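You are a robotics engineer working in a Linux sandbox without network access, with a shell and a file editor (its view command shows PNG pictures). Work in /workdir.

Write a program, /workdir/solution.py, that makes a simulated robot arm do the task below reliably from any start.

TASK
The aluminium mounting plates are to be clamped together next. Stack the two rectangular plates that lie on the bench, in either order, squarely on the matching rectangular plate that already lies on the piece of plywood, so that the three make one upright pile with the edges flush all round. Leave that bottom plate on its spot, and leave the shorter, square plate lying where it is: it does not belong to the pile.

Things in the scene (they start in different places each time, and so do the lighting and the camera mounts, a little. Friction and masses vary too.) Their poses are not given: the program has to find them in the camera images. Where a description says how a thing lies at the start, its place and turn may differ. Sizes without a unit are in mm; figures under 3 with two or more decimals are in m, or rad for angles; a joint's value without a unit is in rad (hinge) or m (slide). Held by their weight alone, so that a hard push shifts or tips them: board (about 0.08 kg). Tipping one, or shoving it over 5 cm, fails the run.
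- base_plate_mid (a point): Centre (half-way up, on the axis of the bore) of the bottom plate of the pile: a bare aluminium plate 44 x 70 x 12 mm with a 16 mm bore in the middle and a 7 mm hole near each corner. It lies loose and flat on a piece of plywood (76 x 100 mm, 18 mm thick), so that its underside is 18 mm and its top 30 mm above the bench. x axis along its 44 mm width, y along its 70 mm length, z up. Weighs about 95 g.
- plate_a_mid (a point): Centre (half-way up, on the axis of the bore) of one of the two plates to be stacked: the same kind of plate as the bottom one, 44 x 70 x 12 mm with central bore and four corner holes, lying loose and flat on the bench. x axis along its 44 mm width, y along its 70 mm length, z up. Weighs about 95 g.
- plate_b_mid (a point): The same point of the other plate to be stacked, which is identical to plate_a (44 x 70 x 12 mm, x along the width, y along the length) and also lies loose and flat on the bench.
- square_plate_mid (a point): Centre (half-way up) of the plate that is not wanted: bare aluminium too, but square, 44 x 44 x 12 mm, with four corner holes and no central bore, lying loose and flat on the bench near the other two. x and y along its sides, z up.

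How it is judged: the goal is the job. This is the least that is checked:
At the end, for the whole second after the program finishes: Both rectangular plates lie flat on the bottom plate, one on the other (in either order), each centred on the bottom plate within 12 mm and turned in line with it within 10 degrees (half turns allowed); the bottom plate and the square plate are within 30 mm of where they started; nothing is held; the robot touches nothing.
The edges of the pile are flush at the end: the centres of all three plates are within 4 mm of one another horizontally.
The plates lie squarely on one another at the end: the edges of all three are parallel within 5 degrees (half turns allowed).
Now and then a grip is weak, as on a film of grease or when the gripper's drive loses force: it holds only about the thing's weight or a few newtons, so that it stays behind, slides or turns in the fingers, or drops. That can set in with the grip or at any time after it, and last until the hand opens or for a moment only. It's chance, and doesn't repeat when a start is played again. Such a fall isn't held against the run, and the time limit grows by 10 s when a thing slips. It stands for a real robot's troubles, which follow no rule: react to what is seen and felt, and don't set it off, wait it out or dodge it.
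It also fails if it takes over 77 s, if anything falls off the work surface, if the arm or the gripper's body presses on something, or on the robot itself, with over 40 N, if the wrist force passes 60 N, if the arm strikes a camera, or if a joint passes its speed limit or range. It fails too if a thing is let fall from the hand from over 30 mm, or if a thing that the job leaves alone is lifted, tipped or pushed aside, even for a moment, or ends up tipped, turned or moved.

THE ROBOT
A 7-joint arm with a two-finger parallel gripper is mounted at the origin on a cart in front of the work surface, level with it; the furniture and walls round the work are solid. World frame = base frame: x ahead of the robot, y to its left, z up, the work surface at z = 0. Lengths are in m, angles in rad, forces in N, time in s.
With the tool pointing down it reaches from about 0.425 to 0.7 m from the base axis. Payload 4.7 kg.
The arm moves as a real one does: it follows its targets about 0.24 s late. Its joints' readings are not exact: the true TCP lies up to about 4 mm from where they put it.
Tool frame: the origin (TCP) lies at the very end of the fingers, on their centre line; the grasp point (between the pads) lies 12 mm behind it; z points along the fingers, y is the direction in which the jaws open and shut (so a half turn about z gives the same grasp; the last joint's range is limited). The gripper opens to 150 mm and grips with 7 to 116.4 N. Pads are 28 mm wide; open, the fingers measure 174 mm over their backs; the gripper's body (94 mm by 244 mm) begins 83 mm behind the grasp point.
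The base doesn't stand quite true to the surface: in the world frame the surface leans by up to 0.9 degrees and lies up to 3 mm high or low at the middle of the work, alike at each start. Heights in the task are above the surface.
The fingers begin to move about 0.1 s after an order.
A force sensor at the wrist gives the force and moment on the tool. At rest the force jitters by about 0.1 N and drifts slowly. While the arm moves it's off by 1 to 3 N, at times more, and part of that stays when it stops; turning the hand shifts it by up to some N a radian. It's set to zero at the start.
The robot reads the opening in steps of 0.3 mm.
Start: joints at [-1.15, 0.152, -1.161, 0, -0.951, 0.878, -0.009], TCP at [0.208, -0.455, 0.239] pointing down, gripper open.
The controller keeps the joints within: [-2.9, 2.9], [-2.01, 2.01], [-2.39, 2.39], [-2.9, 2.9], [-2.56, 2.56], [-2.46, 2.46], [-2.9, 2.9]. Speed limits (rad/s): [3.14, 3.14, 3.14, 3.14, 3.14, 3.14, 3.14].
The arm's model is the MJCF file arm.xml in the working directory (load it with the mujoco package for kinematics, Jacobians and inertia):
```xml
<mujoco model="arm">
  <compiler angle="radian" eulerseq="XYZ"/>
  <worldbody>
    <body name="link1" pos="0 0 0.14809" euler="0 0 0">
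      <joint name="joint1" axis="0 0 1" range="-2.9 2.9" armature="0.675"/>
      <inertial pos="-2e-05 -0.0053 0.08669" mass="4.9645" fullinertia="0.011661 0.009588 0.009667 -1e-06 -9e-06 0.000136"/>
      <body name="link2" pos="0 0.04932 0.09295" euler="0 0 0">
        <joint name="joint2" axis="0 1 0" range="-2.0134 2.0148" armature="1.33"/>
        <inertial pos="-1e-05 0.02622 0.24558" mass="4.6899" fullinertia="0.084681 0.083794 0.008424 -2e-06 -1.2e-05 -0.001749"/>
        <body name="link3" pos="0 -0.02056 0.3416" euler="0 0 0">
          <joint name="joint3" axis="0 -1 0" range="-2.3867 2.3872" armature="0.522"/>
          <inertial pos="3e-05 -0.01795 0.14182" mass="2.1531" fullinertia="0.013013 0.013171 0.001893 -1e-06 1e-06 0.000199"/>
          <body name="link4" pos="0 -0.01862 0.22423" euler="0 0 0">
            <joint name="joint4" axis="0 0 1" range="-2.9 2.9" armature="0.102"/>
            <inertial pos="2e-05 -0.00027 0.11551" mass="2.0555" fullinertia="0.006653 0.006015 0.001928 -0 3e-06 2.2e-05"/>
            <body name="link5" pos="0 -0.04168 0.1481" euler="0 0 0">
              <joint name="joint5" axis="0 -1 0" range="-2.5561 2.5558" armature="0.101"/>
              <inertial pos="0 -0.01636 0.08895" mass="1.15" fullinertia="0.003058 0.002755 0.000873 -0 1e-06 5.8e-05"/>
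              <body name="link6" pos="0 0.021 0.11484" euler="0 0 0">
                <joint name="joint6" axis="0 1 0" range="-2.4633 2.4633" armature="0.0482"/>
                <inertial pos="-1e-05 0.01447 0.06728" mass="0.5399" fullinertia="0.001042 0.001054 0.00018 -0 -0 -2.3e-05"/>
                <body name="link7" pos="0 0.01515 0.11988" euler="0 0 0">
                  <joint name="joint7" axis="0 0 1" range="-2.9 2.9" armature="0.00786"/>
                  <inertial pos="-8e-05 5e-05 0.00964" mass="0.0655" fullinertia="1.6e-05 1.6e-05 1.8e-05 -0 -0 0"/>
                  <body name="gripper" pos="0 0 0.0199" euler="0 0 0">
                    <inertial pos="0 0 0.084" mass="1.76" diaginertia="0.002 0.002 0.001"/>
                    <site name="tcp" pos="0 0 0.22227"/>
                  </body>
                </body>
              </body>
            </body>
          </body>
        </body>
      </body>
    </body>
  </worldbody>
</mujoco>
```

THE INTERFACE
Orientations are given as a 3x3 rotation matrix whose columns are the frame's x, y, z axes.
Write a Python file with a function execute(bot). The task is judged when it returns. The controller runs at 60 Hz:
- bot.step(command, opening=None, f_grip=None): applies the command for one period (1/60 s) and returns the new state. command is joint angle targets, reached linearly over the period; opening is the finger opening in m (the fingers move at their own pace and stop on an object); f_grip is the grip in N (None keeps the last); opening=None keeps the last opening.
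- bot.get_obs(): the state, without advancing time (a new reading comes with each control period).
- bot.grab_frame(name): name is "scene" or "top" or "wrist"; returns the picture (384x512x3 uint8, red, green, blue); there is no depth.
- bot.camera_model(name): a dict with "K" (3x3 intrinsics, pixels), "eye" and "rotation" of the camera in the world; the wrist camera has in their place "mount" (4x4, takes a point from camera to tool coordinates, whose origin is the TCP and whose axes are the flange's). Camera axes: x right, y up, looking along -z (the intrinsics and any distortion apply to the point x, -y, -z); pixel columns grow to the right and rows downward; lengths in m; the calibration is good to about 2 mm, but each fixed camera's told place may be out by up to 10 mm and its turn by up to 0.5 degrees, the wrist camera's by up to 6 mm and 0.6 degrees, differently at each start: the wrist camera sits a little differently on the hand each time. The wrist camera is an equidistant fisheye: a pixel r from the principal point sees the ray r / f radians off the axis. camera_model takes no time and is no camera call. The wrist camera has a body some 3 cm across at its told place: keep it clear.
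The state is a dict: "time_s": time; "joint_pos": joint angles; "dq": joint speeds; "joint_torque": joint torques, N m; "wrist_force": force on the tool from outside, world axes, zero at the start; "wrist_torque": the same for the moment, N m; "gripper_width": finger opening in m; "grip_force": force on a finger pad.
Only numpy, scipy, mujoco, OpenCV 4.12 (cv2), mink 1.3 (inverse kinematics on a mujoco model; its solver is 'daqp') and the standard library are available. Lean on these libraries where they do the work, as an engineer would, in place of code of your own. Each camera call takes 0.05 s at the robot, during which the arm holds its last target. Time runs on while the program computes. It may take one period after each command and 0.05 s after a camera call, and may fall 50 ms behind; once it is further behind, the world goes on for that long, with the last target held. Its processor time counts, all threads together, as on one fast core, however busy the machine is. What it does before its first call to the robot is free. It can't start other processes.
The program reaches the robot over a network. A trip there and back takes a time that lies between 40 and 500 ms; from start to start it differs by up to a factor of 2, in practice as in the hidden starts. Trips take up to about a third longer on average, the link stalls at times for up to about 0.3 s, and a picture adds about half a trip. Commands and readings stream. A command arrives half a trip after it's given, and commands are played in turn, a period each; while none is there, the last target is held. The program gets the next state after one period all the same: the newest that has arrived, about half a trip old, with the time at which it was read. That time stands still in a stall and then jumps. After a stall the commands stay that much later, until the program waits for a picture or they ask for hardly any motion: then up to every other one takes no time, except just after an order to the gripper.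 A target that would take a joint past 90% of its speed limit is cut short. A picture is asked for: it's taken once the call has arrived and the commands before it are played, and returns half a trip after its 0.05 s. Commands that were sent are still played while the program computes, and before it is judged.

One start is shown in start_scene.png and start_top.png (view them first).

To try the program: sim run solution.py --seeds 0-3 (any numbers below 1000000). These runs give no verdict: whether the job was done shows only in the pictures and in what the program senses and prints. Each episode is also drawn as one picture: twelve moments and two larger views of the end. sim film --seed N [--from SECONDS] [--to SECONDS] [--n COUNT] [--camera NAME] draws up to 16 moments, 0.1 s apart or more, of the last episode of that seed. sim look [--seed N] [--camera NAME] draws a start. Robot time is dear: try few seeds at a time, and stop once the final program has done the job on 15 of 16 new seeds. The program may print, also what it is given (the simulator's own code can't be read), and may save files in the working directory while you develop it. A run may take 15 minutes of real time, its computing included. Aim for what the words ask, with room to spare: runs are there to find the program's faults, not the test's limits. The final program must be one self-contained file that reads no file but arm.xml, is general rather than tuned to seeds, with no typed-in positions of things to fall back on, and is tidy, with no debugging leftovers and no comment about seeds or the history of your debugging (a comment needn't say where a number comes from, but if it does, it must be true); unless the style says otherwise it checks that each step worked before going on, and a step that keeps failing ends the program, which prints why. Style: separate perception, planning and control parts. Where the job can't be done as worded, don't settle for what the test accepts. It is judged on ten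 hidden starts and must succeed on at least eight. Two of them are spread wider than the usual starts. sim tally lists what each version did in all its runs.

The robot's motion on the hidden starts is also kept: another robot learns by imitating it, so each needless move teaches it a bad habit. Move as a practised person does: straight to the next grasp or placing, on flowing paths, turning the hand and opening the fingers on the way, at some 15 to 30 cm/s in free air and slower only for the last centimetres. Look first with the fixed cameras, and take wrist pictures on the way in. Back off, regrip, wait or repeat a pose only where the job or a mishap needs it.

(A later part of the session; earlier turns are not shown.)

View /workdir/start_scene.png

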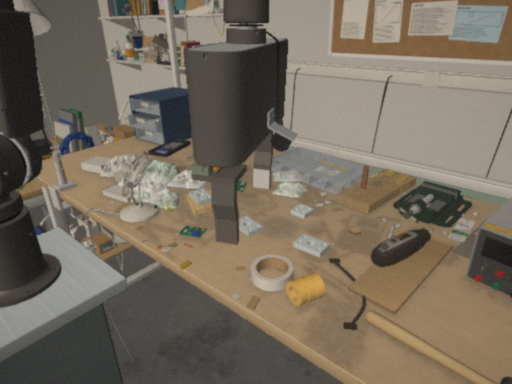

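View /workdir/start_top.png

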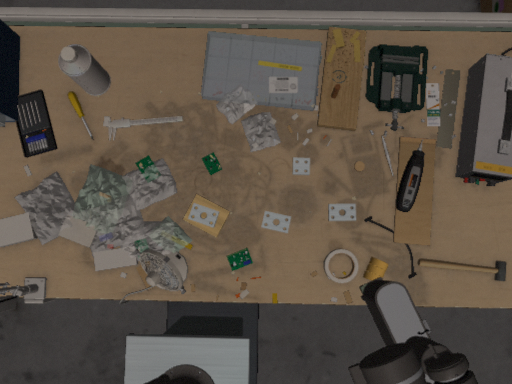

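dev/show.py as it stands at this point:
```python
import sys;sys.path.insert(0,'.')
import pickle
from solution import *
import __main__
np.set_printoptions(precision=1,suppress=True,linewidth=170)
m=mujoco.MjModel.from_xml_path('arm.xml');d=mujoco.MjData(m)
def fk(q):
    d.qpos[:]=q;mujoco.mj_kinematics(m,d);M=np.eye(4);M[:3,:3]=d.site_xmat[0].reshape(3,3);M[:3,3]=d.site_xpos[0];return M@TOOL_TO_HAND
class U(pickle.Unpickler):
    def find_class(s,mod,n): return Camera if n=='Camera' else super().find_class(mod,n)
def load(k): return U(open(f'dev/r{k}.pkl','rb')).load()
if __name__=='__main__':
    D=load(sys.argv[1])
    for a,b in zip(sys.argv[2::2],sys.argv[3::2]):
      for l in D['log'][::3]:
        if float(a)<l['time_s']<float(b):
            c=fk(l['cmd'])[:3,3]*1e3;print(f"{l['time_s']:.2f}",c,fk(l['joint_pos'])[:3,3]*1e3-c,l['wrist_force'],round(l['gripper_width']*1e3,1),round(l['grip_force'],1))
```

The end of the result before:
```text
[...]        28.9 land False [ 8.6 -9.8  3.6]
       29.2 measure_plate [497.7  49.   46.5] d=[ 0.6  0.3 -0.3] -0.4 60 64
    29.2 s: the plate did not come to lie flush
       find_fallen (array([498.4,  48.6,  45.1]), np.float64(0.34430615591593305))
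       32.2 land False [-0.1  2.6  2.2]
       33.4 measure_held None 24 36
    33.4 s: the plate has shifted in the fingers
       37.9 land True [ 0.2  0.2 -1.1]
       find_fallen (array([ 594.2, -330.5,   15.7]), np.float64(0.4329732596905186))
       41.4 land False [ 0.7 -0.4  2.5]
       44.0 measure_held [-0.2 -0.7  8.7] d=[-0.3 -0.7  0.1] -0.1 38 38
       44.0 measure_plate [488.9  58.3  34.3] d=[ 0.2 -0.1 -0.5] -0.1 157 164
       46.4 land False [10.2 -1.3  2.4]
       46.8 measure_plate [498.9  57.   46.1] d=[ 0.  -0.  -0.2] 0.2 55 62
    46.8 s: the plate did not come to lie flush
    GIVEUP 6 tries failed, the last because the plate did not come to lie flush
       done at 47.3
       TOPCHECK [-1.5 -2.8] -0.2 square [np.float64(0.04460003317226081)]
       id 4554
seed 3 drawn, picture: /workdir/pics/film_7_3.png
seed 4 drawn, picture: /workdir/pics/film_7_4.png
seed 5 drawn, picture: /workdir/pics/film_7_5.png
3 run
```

```bash
cd /workdir; sim film --seed 4 --from 7 --to 9 --n 4 --camera scene; sim film --seed 4 --from 24.5 --to 25.4 --n 4 --camera scene; python dev/show.py 3696 6.9 8.6 24.6 25.3; python dev/show.py 4554 7 9.3
```

View /workdir/pics/film_7_4.png

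```text
picture: /workdir/pics/part_0_4.png
picture: /workdir/pics/part_1_4.png
6.92 [487.7 -20.9  55.3] [  4.9 -19.2   1. ] [ 2.2 -0.3  2.1] 43.7 45.0
6.97 [486.4 -16.   55.1] [  5.4 -22.7   1.1] [ 2.4 -0.5  2.1] 43.7 45.0
7.02 [485.1 -11.2  54.9] [  5.7 -26.1   1.1] [ 2.3 -0.4  2. ] 43.7 45.0
7.07 [483.9  -6.4  54.7] [  5.8 -29.3   1.1] [ 1.4 -2.9  2.2] 43.7 45.0
7.12 [482.6  -1.5  54.5] [  6.  -31.1   1.1] [ 1.7 -3.1  1.2] 43.7 45.0
7.17 [481.3   3.3  54.3] [  6.5 -28.8   1.2] [1.9 0.1 2.1] 43.7 45.0
7.22 [480.1   8.1  54.1] [  6.7 -27.4   1.2] [1.9 1.2 1.8] 43.7 45.0
7.27 [478.8  13.   53.9] [  6.8 -26.3   1.2] [1.8 2.5 2.5] 43.7 45.0
7.32 [477.5  17.8  53.6] [  6.9 -25.5   1.3] [2.6 0.7 2.8] 43.7 45.0
7.37 [476.3  22.6  53.2] [  6.9 -24.9   1.5] [ 2.  -0.3  1.9] 43.7 45.0
7.42 [475.   27.4  52.4] [  6.9 -24.6   2.1] [ 1.9 -0.2  1.7] 43.7 45.0
7.47 [473.9  31.7  51.1] [ 10.5 -24.9   3.5] [ 2.6 -1.3  1.9] 43.7 45.0
7.52 [473.   35.2  49.5] [ 14.  -24.5   5.6] [ 7.4 -3.2  3.9] 43.7 45.0
7.57 [472.3  37.7  47.5] [ 16.  -26.3   7.9] [10.4 -2.9  5.4] 43.7 45.0
7.62 [471.9  39.2  45.2] [ 18.2 -25.5  10.4] [ 17.8 -13.6   4.7] 43.7 45.0
7.67 [471.7  39.9  43.1] [ 20.9 -22.3  13. ] [ 23.9 -16.3   5.9] 43.7 45.0
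7.72 [471.7  40.1  41.1] [ 22.9 -19.3  15. ] [ 27.6 -18.    8.9] 43.7 45.0
7.77 [494.3  22.1  57.6] [ 2.   1.7 -1.8] [ 31.2 -18.3  11. ] 43.7 45.0
7.82 [495.2  21.8  63.2] [ 2.5  4.5 -8.1] [ 33.7 -17.5  11.5] 43.7 45.0
7.87 [495.5  20.6  66.4] [  3.    7.5 -12.3] [32.6 -9.4 -0.6] 43.7 45.0
7.92 [496.3  16.6  68.7] [  1.7  11.4 -15.7] [21.7 -1.9 -4. ] 43.7 45.0
7.97 [497.6  10.6  70.1] [ -1.4  15.9 -16.1] [11.6 -1.2 -1.4] 43.7 45.0
8.02 [499.3   2.7  70.9] [ -5.8  21.9 -14.4] [ 6.9 -1.6  2.2] 43.7 45.0
8.07 [501.4  -7.   71.2] [-14.2  31.7 -12.4] [0.5 5.9 2.2] 43.7 45.0
8.12 [487.2  24.7  58.9] [-1.1 -1.8  1.7] [-1.6  3.   0.6] 43.7 45.0
8.17 [487.2  24.7  58.9] [ 3.3 -3.8  4.6] [1.6 0.7 2.9] 43.7 45.0
8.22 [487.2  24.7  58.9] [ 8.4 -6.2  6.5] [ 2.3 -1.4  4.6] 43.7 45.0
8.27 [487.2  24.7  58.9] [ 8.9 -8.5  6. ] [ 4.2 -0.4  3.7] 47.2 0.1
8.32 [486.8  24.6  59.3] [  4.9 -10.6   5. ] [ 0.1 -1.3  5.2] 55.5 0.0
8.37 [485.7  24.   60.7] [  5.  -11.3   2.7] [ 0.9 -2.7  4.4] 59.6 0.0
8.42 [483.4  22.8  63.4] [ 7.2 -6.4 -1.7] [ 1.2 -2.   2.4] 61.2 0.0
8.47 [480.   21.2  67.5] [ 9.4 -0.7 -7. ] [ 1.4 -1.6  2.1] 61.8 0.0
8.52 [475.6  18.9  72.9] [ 12.5   4.3 -12.5] [ 0.7 -0.2  2.1] 61.8 0.0
8.57 [470.1  16.2  79.5] [ 17.    9.5 -18.3] [1.7 0.7 2. ] 61.8 0.0
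24.62 [ 490.8 -120.6   15.9] [ 4.6 -2.9 25.1] [-1.  -9.2  1. ] 69.7 33.3
24.68 [ 490.8 -120.6   13.7] [ 5.3 -2.1 22. ] [ 1.8 -1.9  1.1] 69.7 33.3
24.73 [ 490.8 -120.6   11.8] [ 4.2 -0.5 18.9] [ 0.3 -2.6  1.2] 69.7 33.3
24.77 [ 490.8 -120.6   10.2] [ 2.4  0.4 16. ] [ 1.3 -0.3  2. ] 69.7 33.3
24.82 [ 490.8 -120.6    8.9] [ 0.4  0.9 13.6] [ 0.5 -1.8  1.7] 69.7 33.3
24.88 [ 490.8 -120.6    8.2] [-1.2  1.1 11.1] [-1.2 -1.6  1.9] 69.7 33.3
24.93 [ 490.8 -120.6    7.7] [-0.9  0.9  8.8] [ 0.3 -1.3  1.4] 69.7 33.3
24.98 [ 490.8 -120.6    7.7] [-0.5  0.6  7.1] [-0.7 -0.9  6.4] 69.7 33.3
25.02 [ 490.8 -120.6   19.1] [ 0.1  0.3 -5. ] [-1.5  0.1 10. ] 69.7 45.0
25.07 [ 490.8 -120.6   33.1] [  0.6   0.1 -19. ] [-2.2  0.1 22.4] 69.7 45.0
25.12 [ 490.8 -120.6   46.1] [  0.7   0.1 -32.1] [-2.3  0.3 22.8] 69.7 45.0
25.18 [ 491.  -120.    57.7] [  0.5  -0.6 -43.6] [-1.9  0.2 21. ] 69.7 45.0
25.23 [ 491.8 -117.5   69. ] [ -0.4  -3.  -54.7] [ 1.2 -0.6 -0.1] 69.7 45.0
25.27 [ 493.2 -113.2   79.2] [ -3.3  -6.9 -61.4] [ 0.8  0.3 -2.5] 69.7 45.0
7.03 [495.6  13.5  56.6] [  3.7 -28.    1.4] [ 1.1 -1.8  1.5] 43.4 45.0
7.08 [494.9  18.4  56.3] [  3.9 -30.8   1.5] [ 0.3 -4.   1.6] 43.4 45.0
7.13 [494.1  23.3  56. ] [  4.  -31.2   1.5] [-0.1 -3.8  2. ] 43.4 45.0
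7.18 [493.3  28.2  55.7] [  4.3 -28.8   1.6] [ 0.1 -0.5  2.1] 43.4 45.0
7.23 [492.5  33.2  55.3] [  4.3 -27.4   1.6] [ 0.7 -1.6  1.9] 43.4 45.0
7.28 [491.7  38.1  54.8] [  4.3 -26.3   1.9] [ 0.6 -1.7  2.2] 43.4 45.0
7.33 [491.   42.9  53.9] [  4.3 -25.5   2.5] [ 0.3 -1.4  2.2] 43.4 45.0
7.38 [490.3  47.3  52.5] [  4.2 -24.5   3.6] [ 1.2 -1.9  1.8] 43.4 45.0
7.43 [489.7  50.8  50.8] [  4.  -22.8   4.9] [ 0.9 -1.6  2.3] 43.4 45.0
7.48 [489.3  53.3  48.8] [  3.6 -20.4   6.4] [ 1.3 -1.3  2.2] 43.4 45.0
7.53 [489.1  54.9  46.5] [  2.9 -17.3   7.9] [ 0.7 -1.5  2.3] 43.4 45.0
7.58 [489.   55.5  44.4] [  2.3 -13.7   9.1] [ 3.4 -4.8  5.6] 43.4 45.0
7.63 [489.   55.7  42.4] [ 5.4 -9.8 10.1] [ 4.8 -0.5  3.9] 43.4 45.0
7.68 [489.   55.7  40.8] [ 6.2 -6.5 10.9] [ 6.4 -1.9  0. ] 43.4 45.0
7.73 [489.   55.7  40.3] [ 6.8 -3.8 10.6] [ 7.1 -1.7  0.7] 43.4 45.0
7.78 [489.   55.7  40.3] [ 7.2 -1.8  9.2] [ 7.3 -2.   0.4] 43.4 45.0
7.83 [489.   55.7  40.3] [ 7.6 -0.6  8.2] [ 6.4 -2.4  0.6] 43.4 45.0
7.88 [489.   55.7  40.3] [7.9 0.1 7.4] [ 7.2 -2.2  1.7] 43.4 45.0
7.93 [489.   55.7  40.3] [8.3 0.4 6.7] [ 6.9 -2.   0.3] 43.4 45.0
7.98 [489.   55.7  40.3] [8.5 0.4 6.1] [ 6.7 -1.6  0.9] 43.4 45.0
8.03 [489.   55.7  40.3] [8.7 0.1 5.6] [ 6.9 -1.3  0.2] 43.4 45.0
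8.08 [489.   55.7  40.3] [ 8.9 -0.5  5.3] [ 6.9 -2.7  0.8] 43.4 45.0
8.13 [489.   55.7  40.3] [ 9.  -1.2  5.1] [ 6.8 -1.5  1.2] 43.4 45.0
8.18 [489.   55.7  40.3] [ 9.1 -1.9  4.9] [ 7.1 -3.5  1.3] 43.4 45.0
8.23 [489.   55.7  40.3] [ 9.4 -1.1  4.9] [7.4 1.3 1.1] 43.4 45.0
8.28 [489.   55.7  40.3] [ 9.6 -1.2  4.9] [ 7.4 -1.   0.8] 43.4 45.0
8.33 [489.   55.7  40.3] [ 9.8 -1.6  4.8] [ 7.8 -3.2  1. ] 43.4 45.0
8.38 [489.   55.7  40.3] [ 9.9 -1.9  4.8] [ 8.  -3.3  0.7] 43.4 45.0
8.43 [489.   55.7  39.4] [10.1 -2.2  5.7] [ 8.3 -3.4  1. ] 43.4 45.0
8.48 [489.   55.7  38.6] [10.2 -2.4  6.6] [ 8.2 -3.4  0.9] 43.4 45.0
8.53 [489.   55.7  38. ] [10.2 -2.5  7.2] [ 8.1 -3.3  1.3] 43.4 45.0
8.58 [489.   55.7  37.8] [10.3 -2.6  7.4] [ 8.1 -3.3  2.5] 43.4 45.0
8.63 [489.   55.7  37.2] [10.3 -2.7  7.9] [ 8.3 -3.4  4.4] 43.4 45.0
8.68 [489.   55.7  36.6] [10.4 -2.6  8.1] [ 8.7 -3.   4.1] 43.4 45.0
8.73 [489.   55.7  36. ] [10.4 -2.6  8.3] [ 8.7 -2.6  4.3] 43.4 45.0
8.78 [489.   55.7  35.4] [10.5 -2.5  8.4] [ 8.6 -2.6  4.6] 43.4 45.0
8.83 [489.   55.7  34.8] [10.5 -2.5  8.5] [ 8.6 -2.5  4.3] 43.4 45.0
8.88 [489.   55.7  34.2] [10.5 -2.5  8.6] [ 8.6 -2.6  4.4] 43.4 45.0
8.93 [489.   55.7  34.2] [10.6 -2.5  8.1] [ 8.6 -2.7  4.6] 43.4 45.0
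8.98 [489.   55.7  34.2] [10.6 -2.5  7.5] [ 8.5 -2.8  4.4] 43.4 45.0
9.03 [489.   55.7  34.2] [10.6 -2.5  7. ] [ 8.8 -2.8  4.2] 43.4 45.0
9.08 [489.   55.7  34.2] [10.7 -2.5  6.6] [ 8.6 -2.7  4.4] 43.4 45.0
9.13 [489.   55.7  34.2] [10.7 -2.5  6.3] [ 8.9 -2.5  4.4] 43.4 45.0
9.18 [489.   55.7  34.2] [10.7 -2.5  6.1] [ 8.9 -2.7  4.4] 43.4 45.0
9.23 [489.   55.7  34.2] [10.8 -2.5  5.9] [ 8.9 -2.8  4.5] 43.4 45.0
9.28 [489.   55.7  34.2] [10.8 -2.5  5.7] [ 8.5 -2.7  2.9] 45.0 0.0
```

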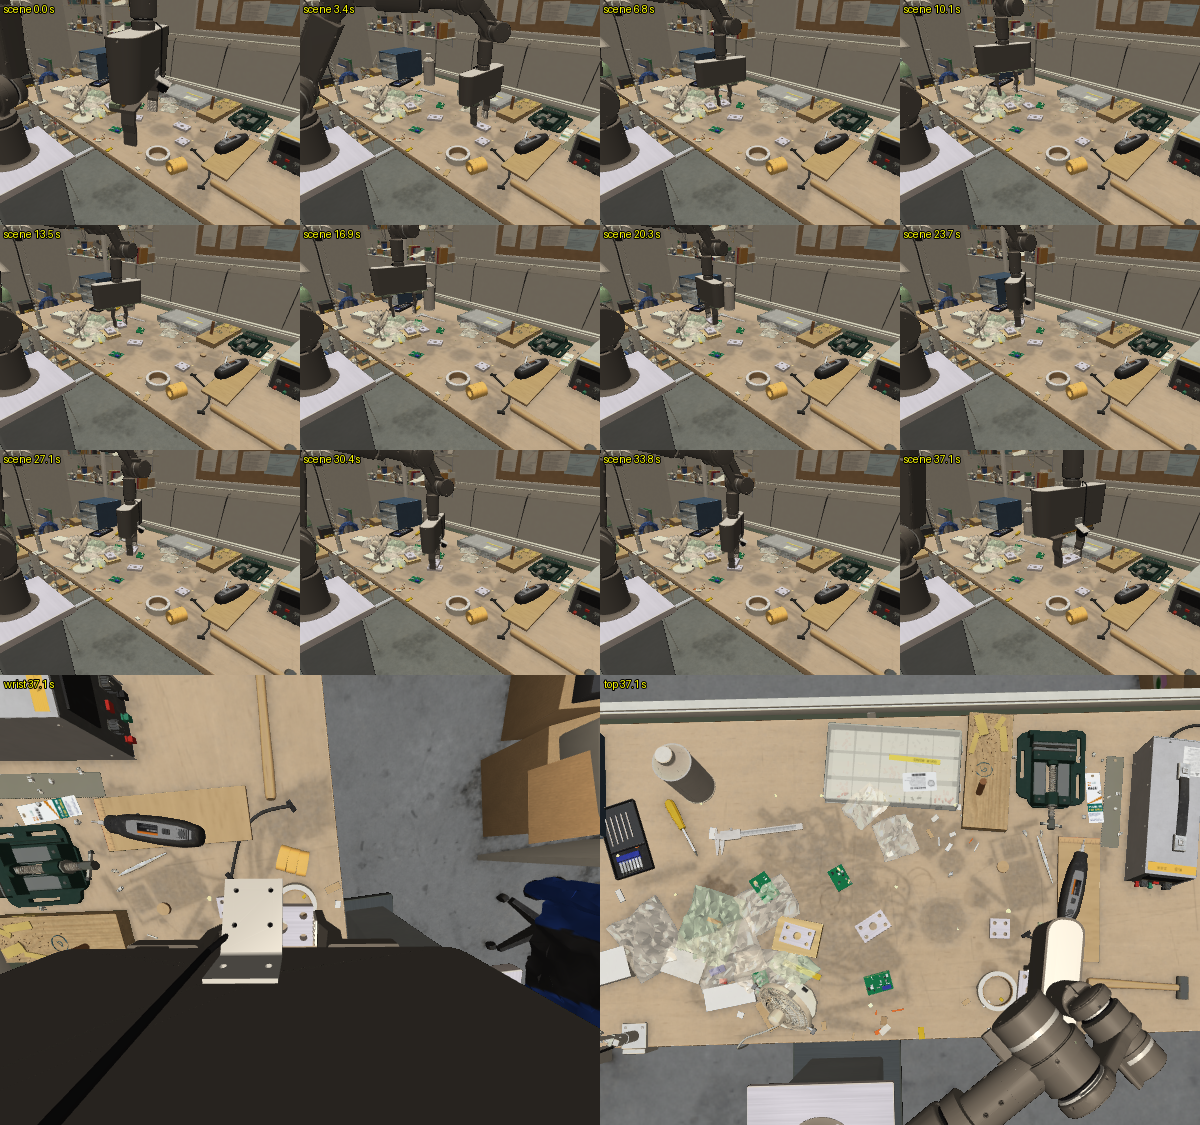

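```bash
cd /workdir; cat > dev/t4.py <<'E'
from show import *
C=pickle.load(open('dev/p0.pkl','rb'))['cams']
res=.001;xs=np.arange(.22,.8,res);ys=np.arange(-.55,.3,res)
def rect(v,im,z): return cv2.remap(im,v.camera.project(np.stack(np.broadcast_arrays(xs[:,None],ys,z),-1)).astype(np.float32),None,cv2.INTER_CUBIC)
px=lambda p:np.rint(np.c_[(p[:,1]-ys[0])/res,(p[:,0]-xs[0])/res]).astype(np.int32)
D=load(3696);im=D['im'][1]['im'];v=top_view(D['cams']['top'],im)
A=cv2.convertScaleAbs(rect(v,im[...,::-1].copy(),.012),alpha=1.5)
w=rect(v,v.wood,.012);B=cv2.cvtColor(np.clip(w/np.median(w)*128,0,255).astype(np.uint8),cv2.COLOR_GRAY2BGR)
for k,t,col in((3696,7.47,(0,0,255)),(3696,14.8,(0,0,255)),(4554,7.58,(0,0,255)),(4554,9,(0,0,255)),(4554,22.2,(0,0,255)),(3696,22.3,(0,255,0)),(9722,7.7,(0,255,0))):
    l=min(load(k)['log'],key=lambda l:abs(l['time_s']-t));H=fk(l['joint_pos']);H[:2,3]-={3696:[.006,-.003],4554:[0,.003],9722:[.007,-.01]}[k] 
    H[:2,3]+=[.0,0];print(k,t,H[:3,3]*1e3,np.degrees(heading(H)))
    a=np.linspace(0,2*np.pi,40);o=np.c_[.047*np.cos(a),.047*np.sin(a)+.075*np.sign(np.sin(a)),0*a];cv2.polylines(A,[px(transform(H,o))],True,col)
S=cv2.resize(pickle.load(open('dev/p1.pkl','rb'))['im'][17]['im'][120:240,90:240,::-1],None,fx=580/120,fy=580/120,interpolation=cv2.INTER_CUBIC)
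Wr=cv2.resize(pickle.load(open('dev/p1.pkl','rb'))['im'][22]['im'][:200,:250,::-1],(S.shape[1],580))
cv2.imwrite('m0.png',np.vstack([np.hstack([A[:580],S]),np.hstack([B[:580],Wr])]))
out=[]
for s in range(120):
    try:b,bot,loose,sq=survey(top_view(C['top'],cv2.imread(f'looks/top_{s}.png')[...,::-1]))
    except GiveUp: continue
    out.append((s,b,bot,loose,sq))
pickle.dump(out,open('dev/layouts.pkl','wb'))
for s,b,bot,_,_ in out:
    if bot[0,3]<.54 and bot[1,3]>-.03:print(s,bot[:2,3]*1e3,round(np.degrees(wrap(heading(bot)-np.pi/2,np.pi))))
E
python dev/t4.py
```

View /workdir/m0.png

```text
3696 7.47 [478.3   9.8  54.6] -108.32128821314049
3696 14.8 [487.9  59.7  47. ] -108.80217283362269
4554 7.58 [491.3  38.8  53.4] -95.77885094303284
4554 9 [499.6  50.2  41.5] -96.43365011191534
4554 22.2 [498.2  46.7  42.1] -96.47826488899442
3696 22.3 [467.4  46.9  34.3] 162.13142505349006
9722 7.7 [411.3 -54.2  40.3] -93.2990319773985
4 [457.8  65. ] -17
5 [496.1  66.8] -5
6 [513.8  46.9] -3
17 [477.5 -25.1] 6
18 [480.9  39.5] -16
19 [498.   -9.6] -21
32 [448.  -27.3] -1
33 [492.2  -8.4] 2
36 [514.1 -21.7] -11
42 [465.5  41.6] 37
44 [492.3 -10.6] 21
50 [493.8  50.4] 34
54 [503.8  29.5] 27
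58 [506.2 -14.1] -23
61 [453.9 -28. ] 7
67 [533.4  25.7] -7
68 [527.7  -5.7] 25
69 [504.9 -29.6] 13
74 [540.   60.3] 4
75 [517.7  16.4] 3
78 [484.6  54.7] 13
82 [489.8  -3. ] 9
84 [505.6 -23.6] 17
89 [510.3 -25.6] -25
92 [537.6 -25.5] -32
95 [520.5 -22.3] -3
96 [538.5 -27.1] 6
103 [515.5  -0.6] 18
106 [513.1  69.4] -10
116 [515.6  -2.5] 12
```

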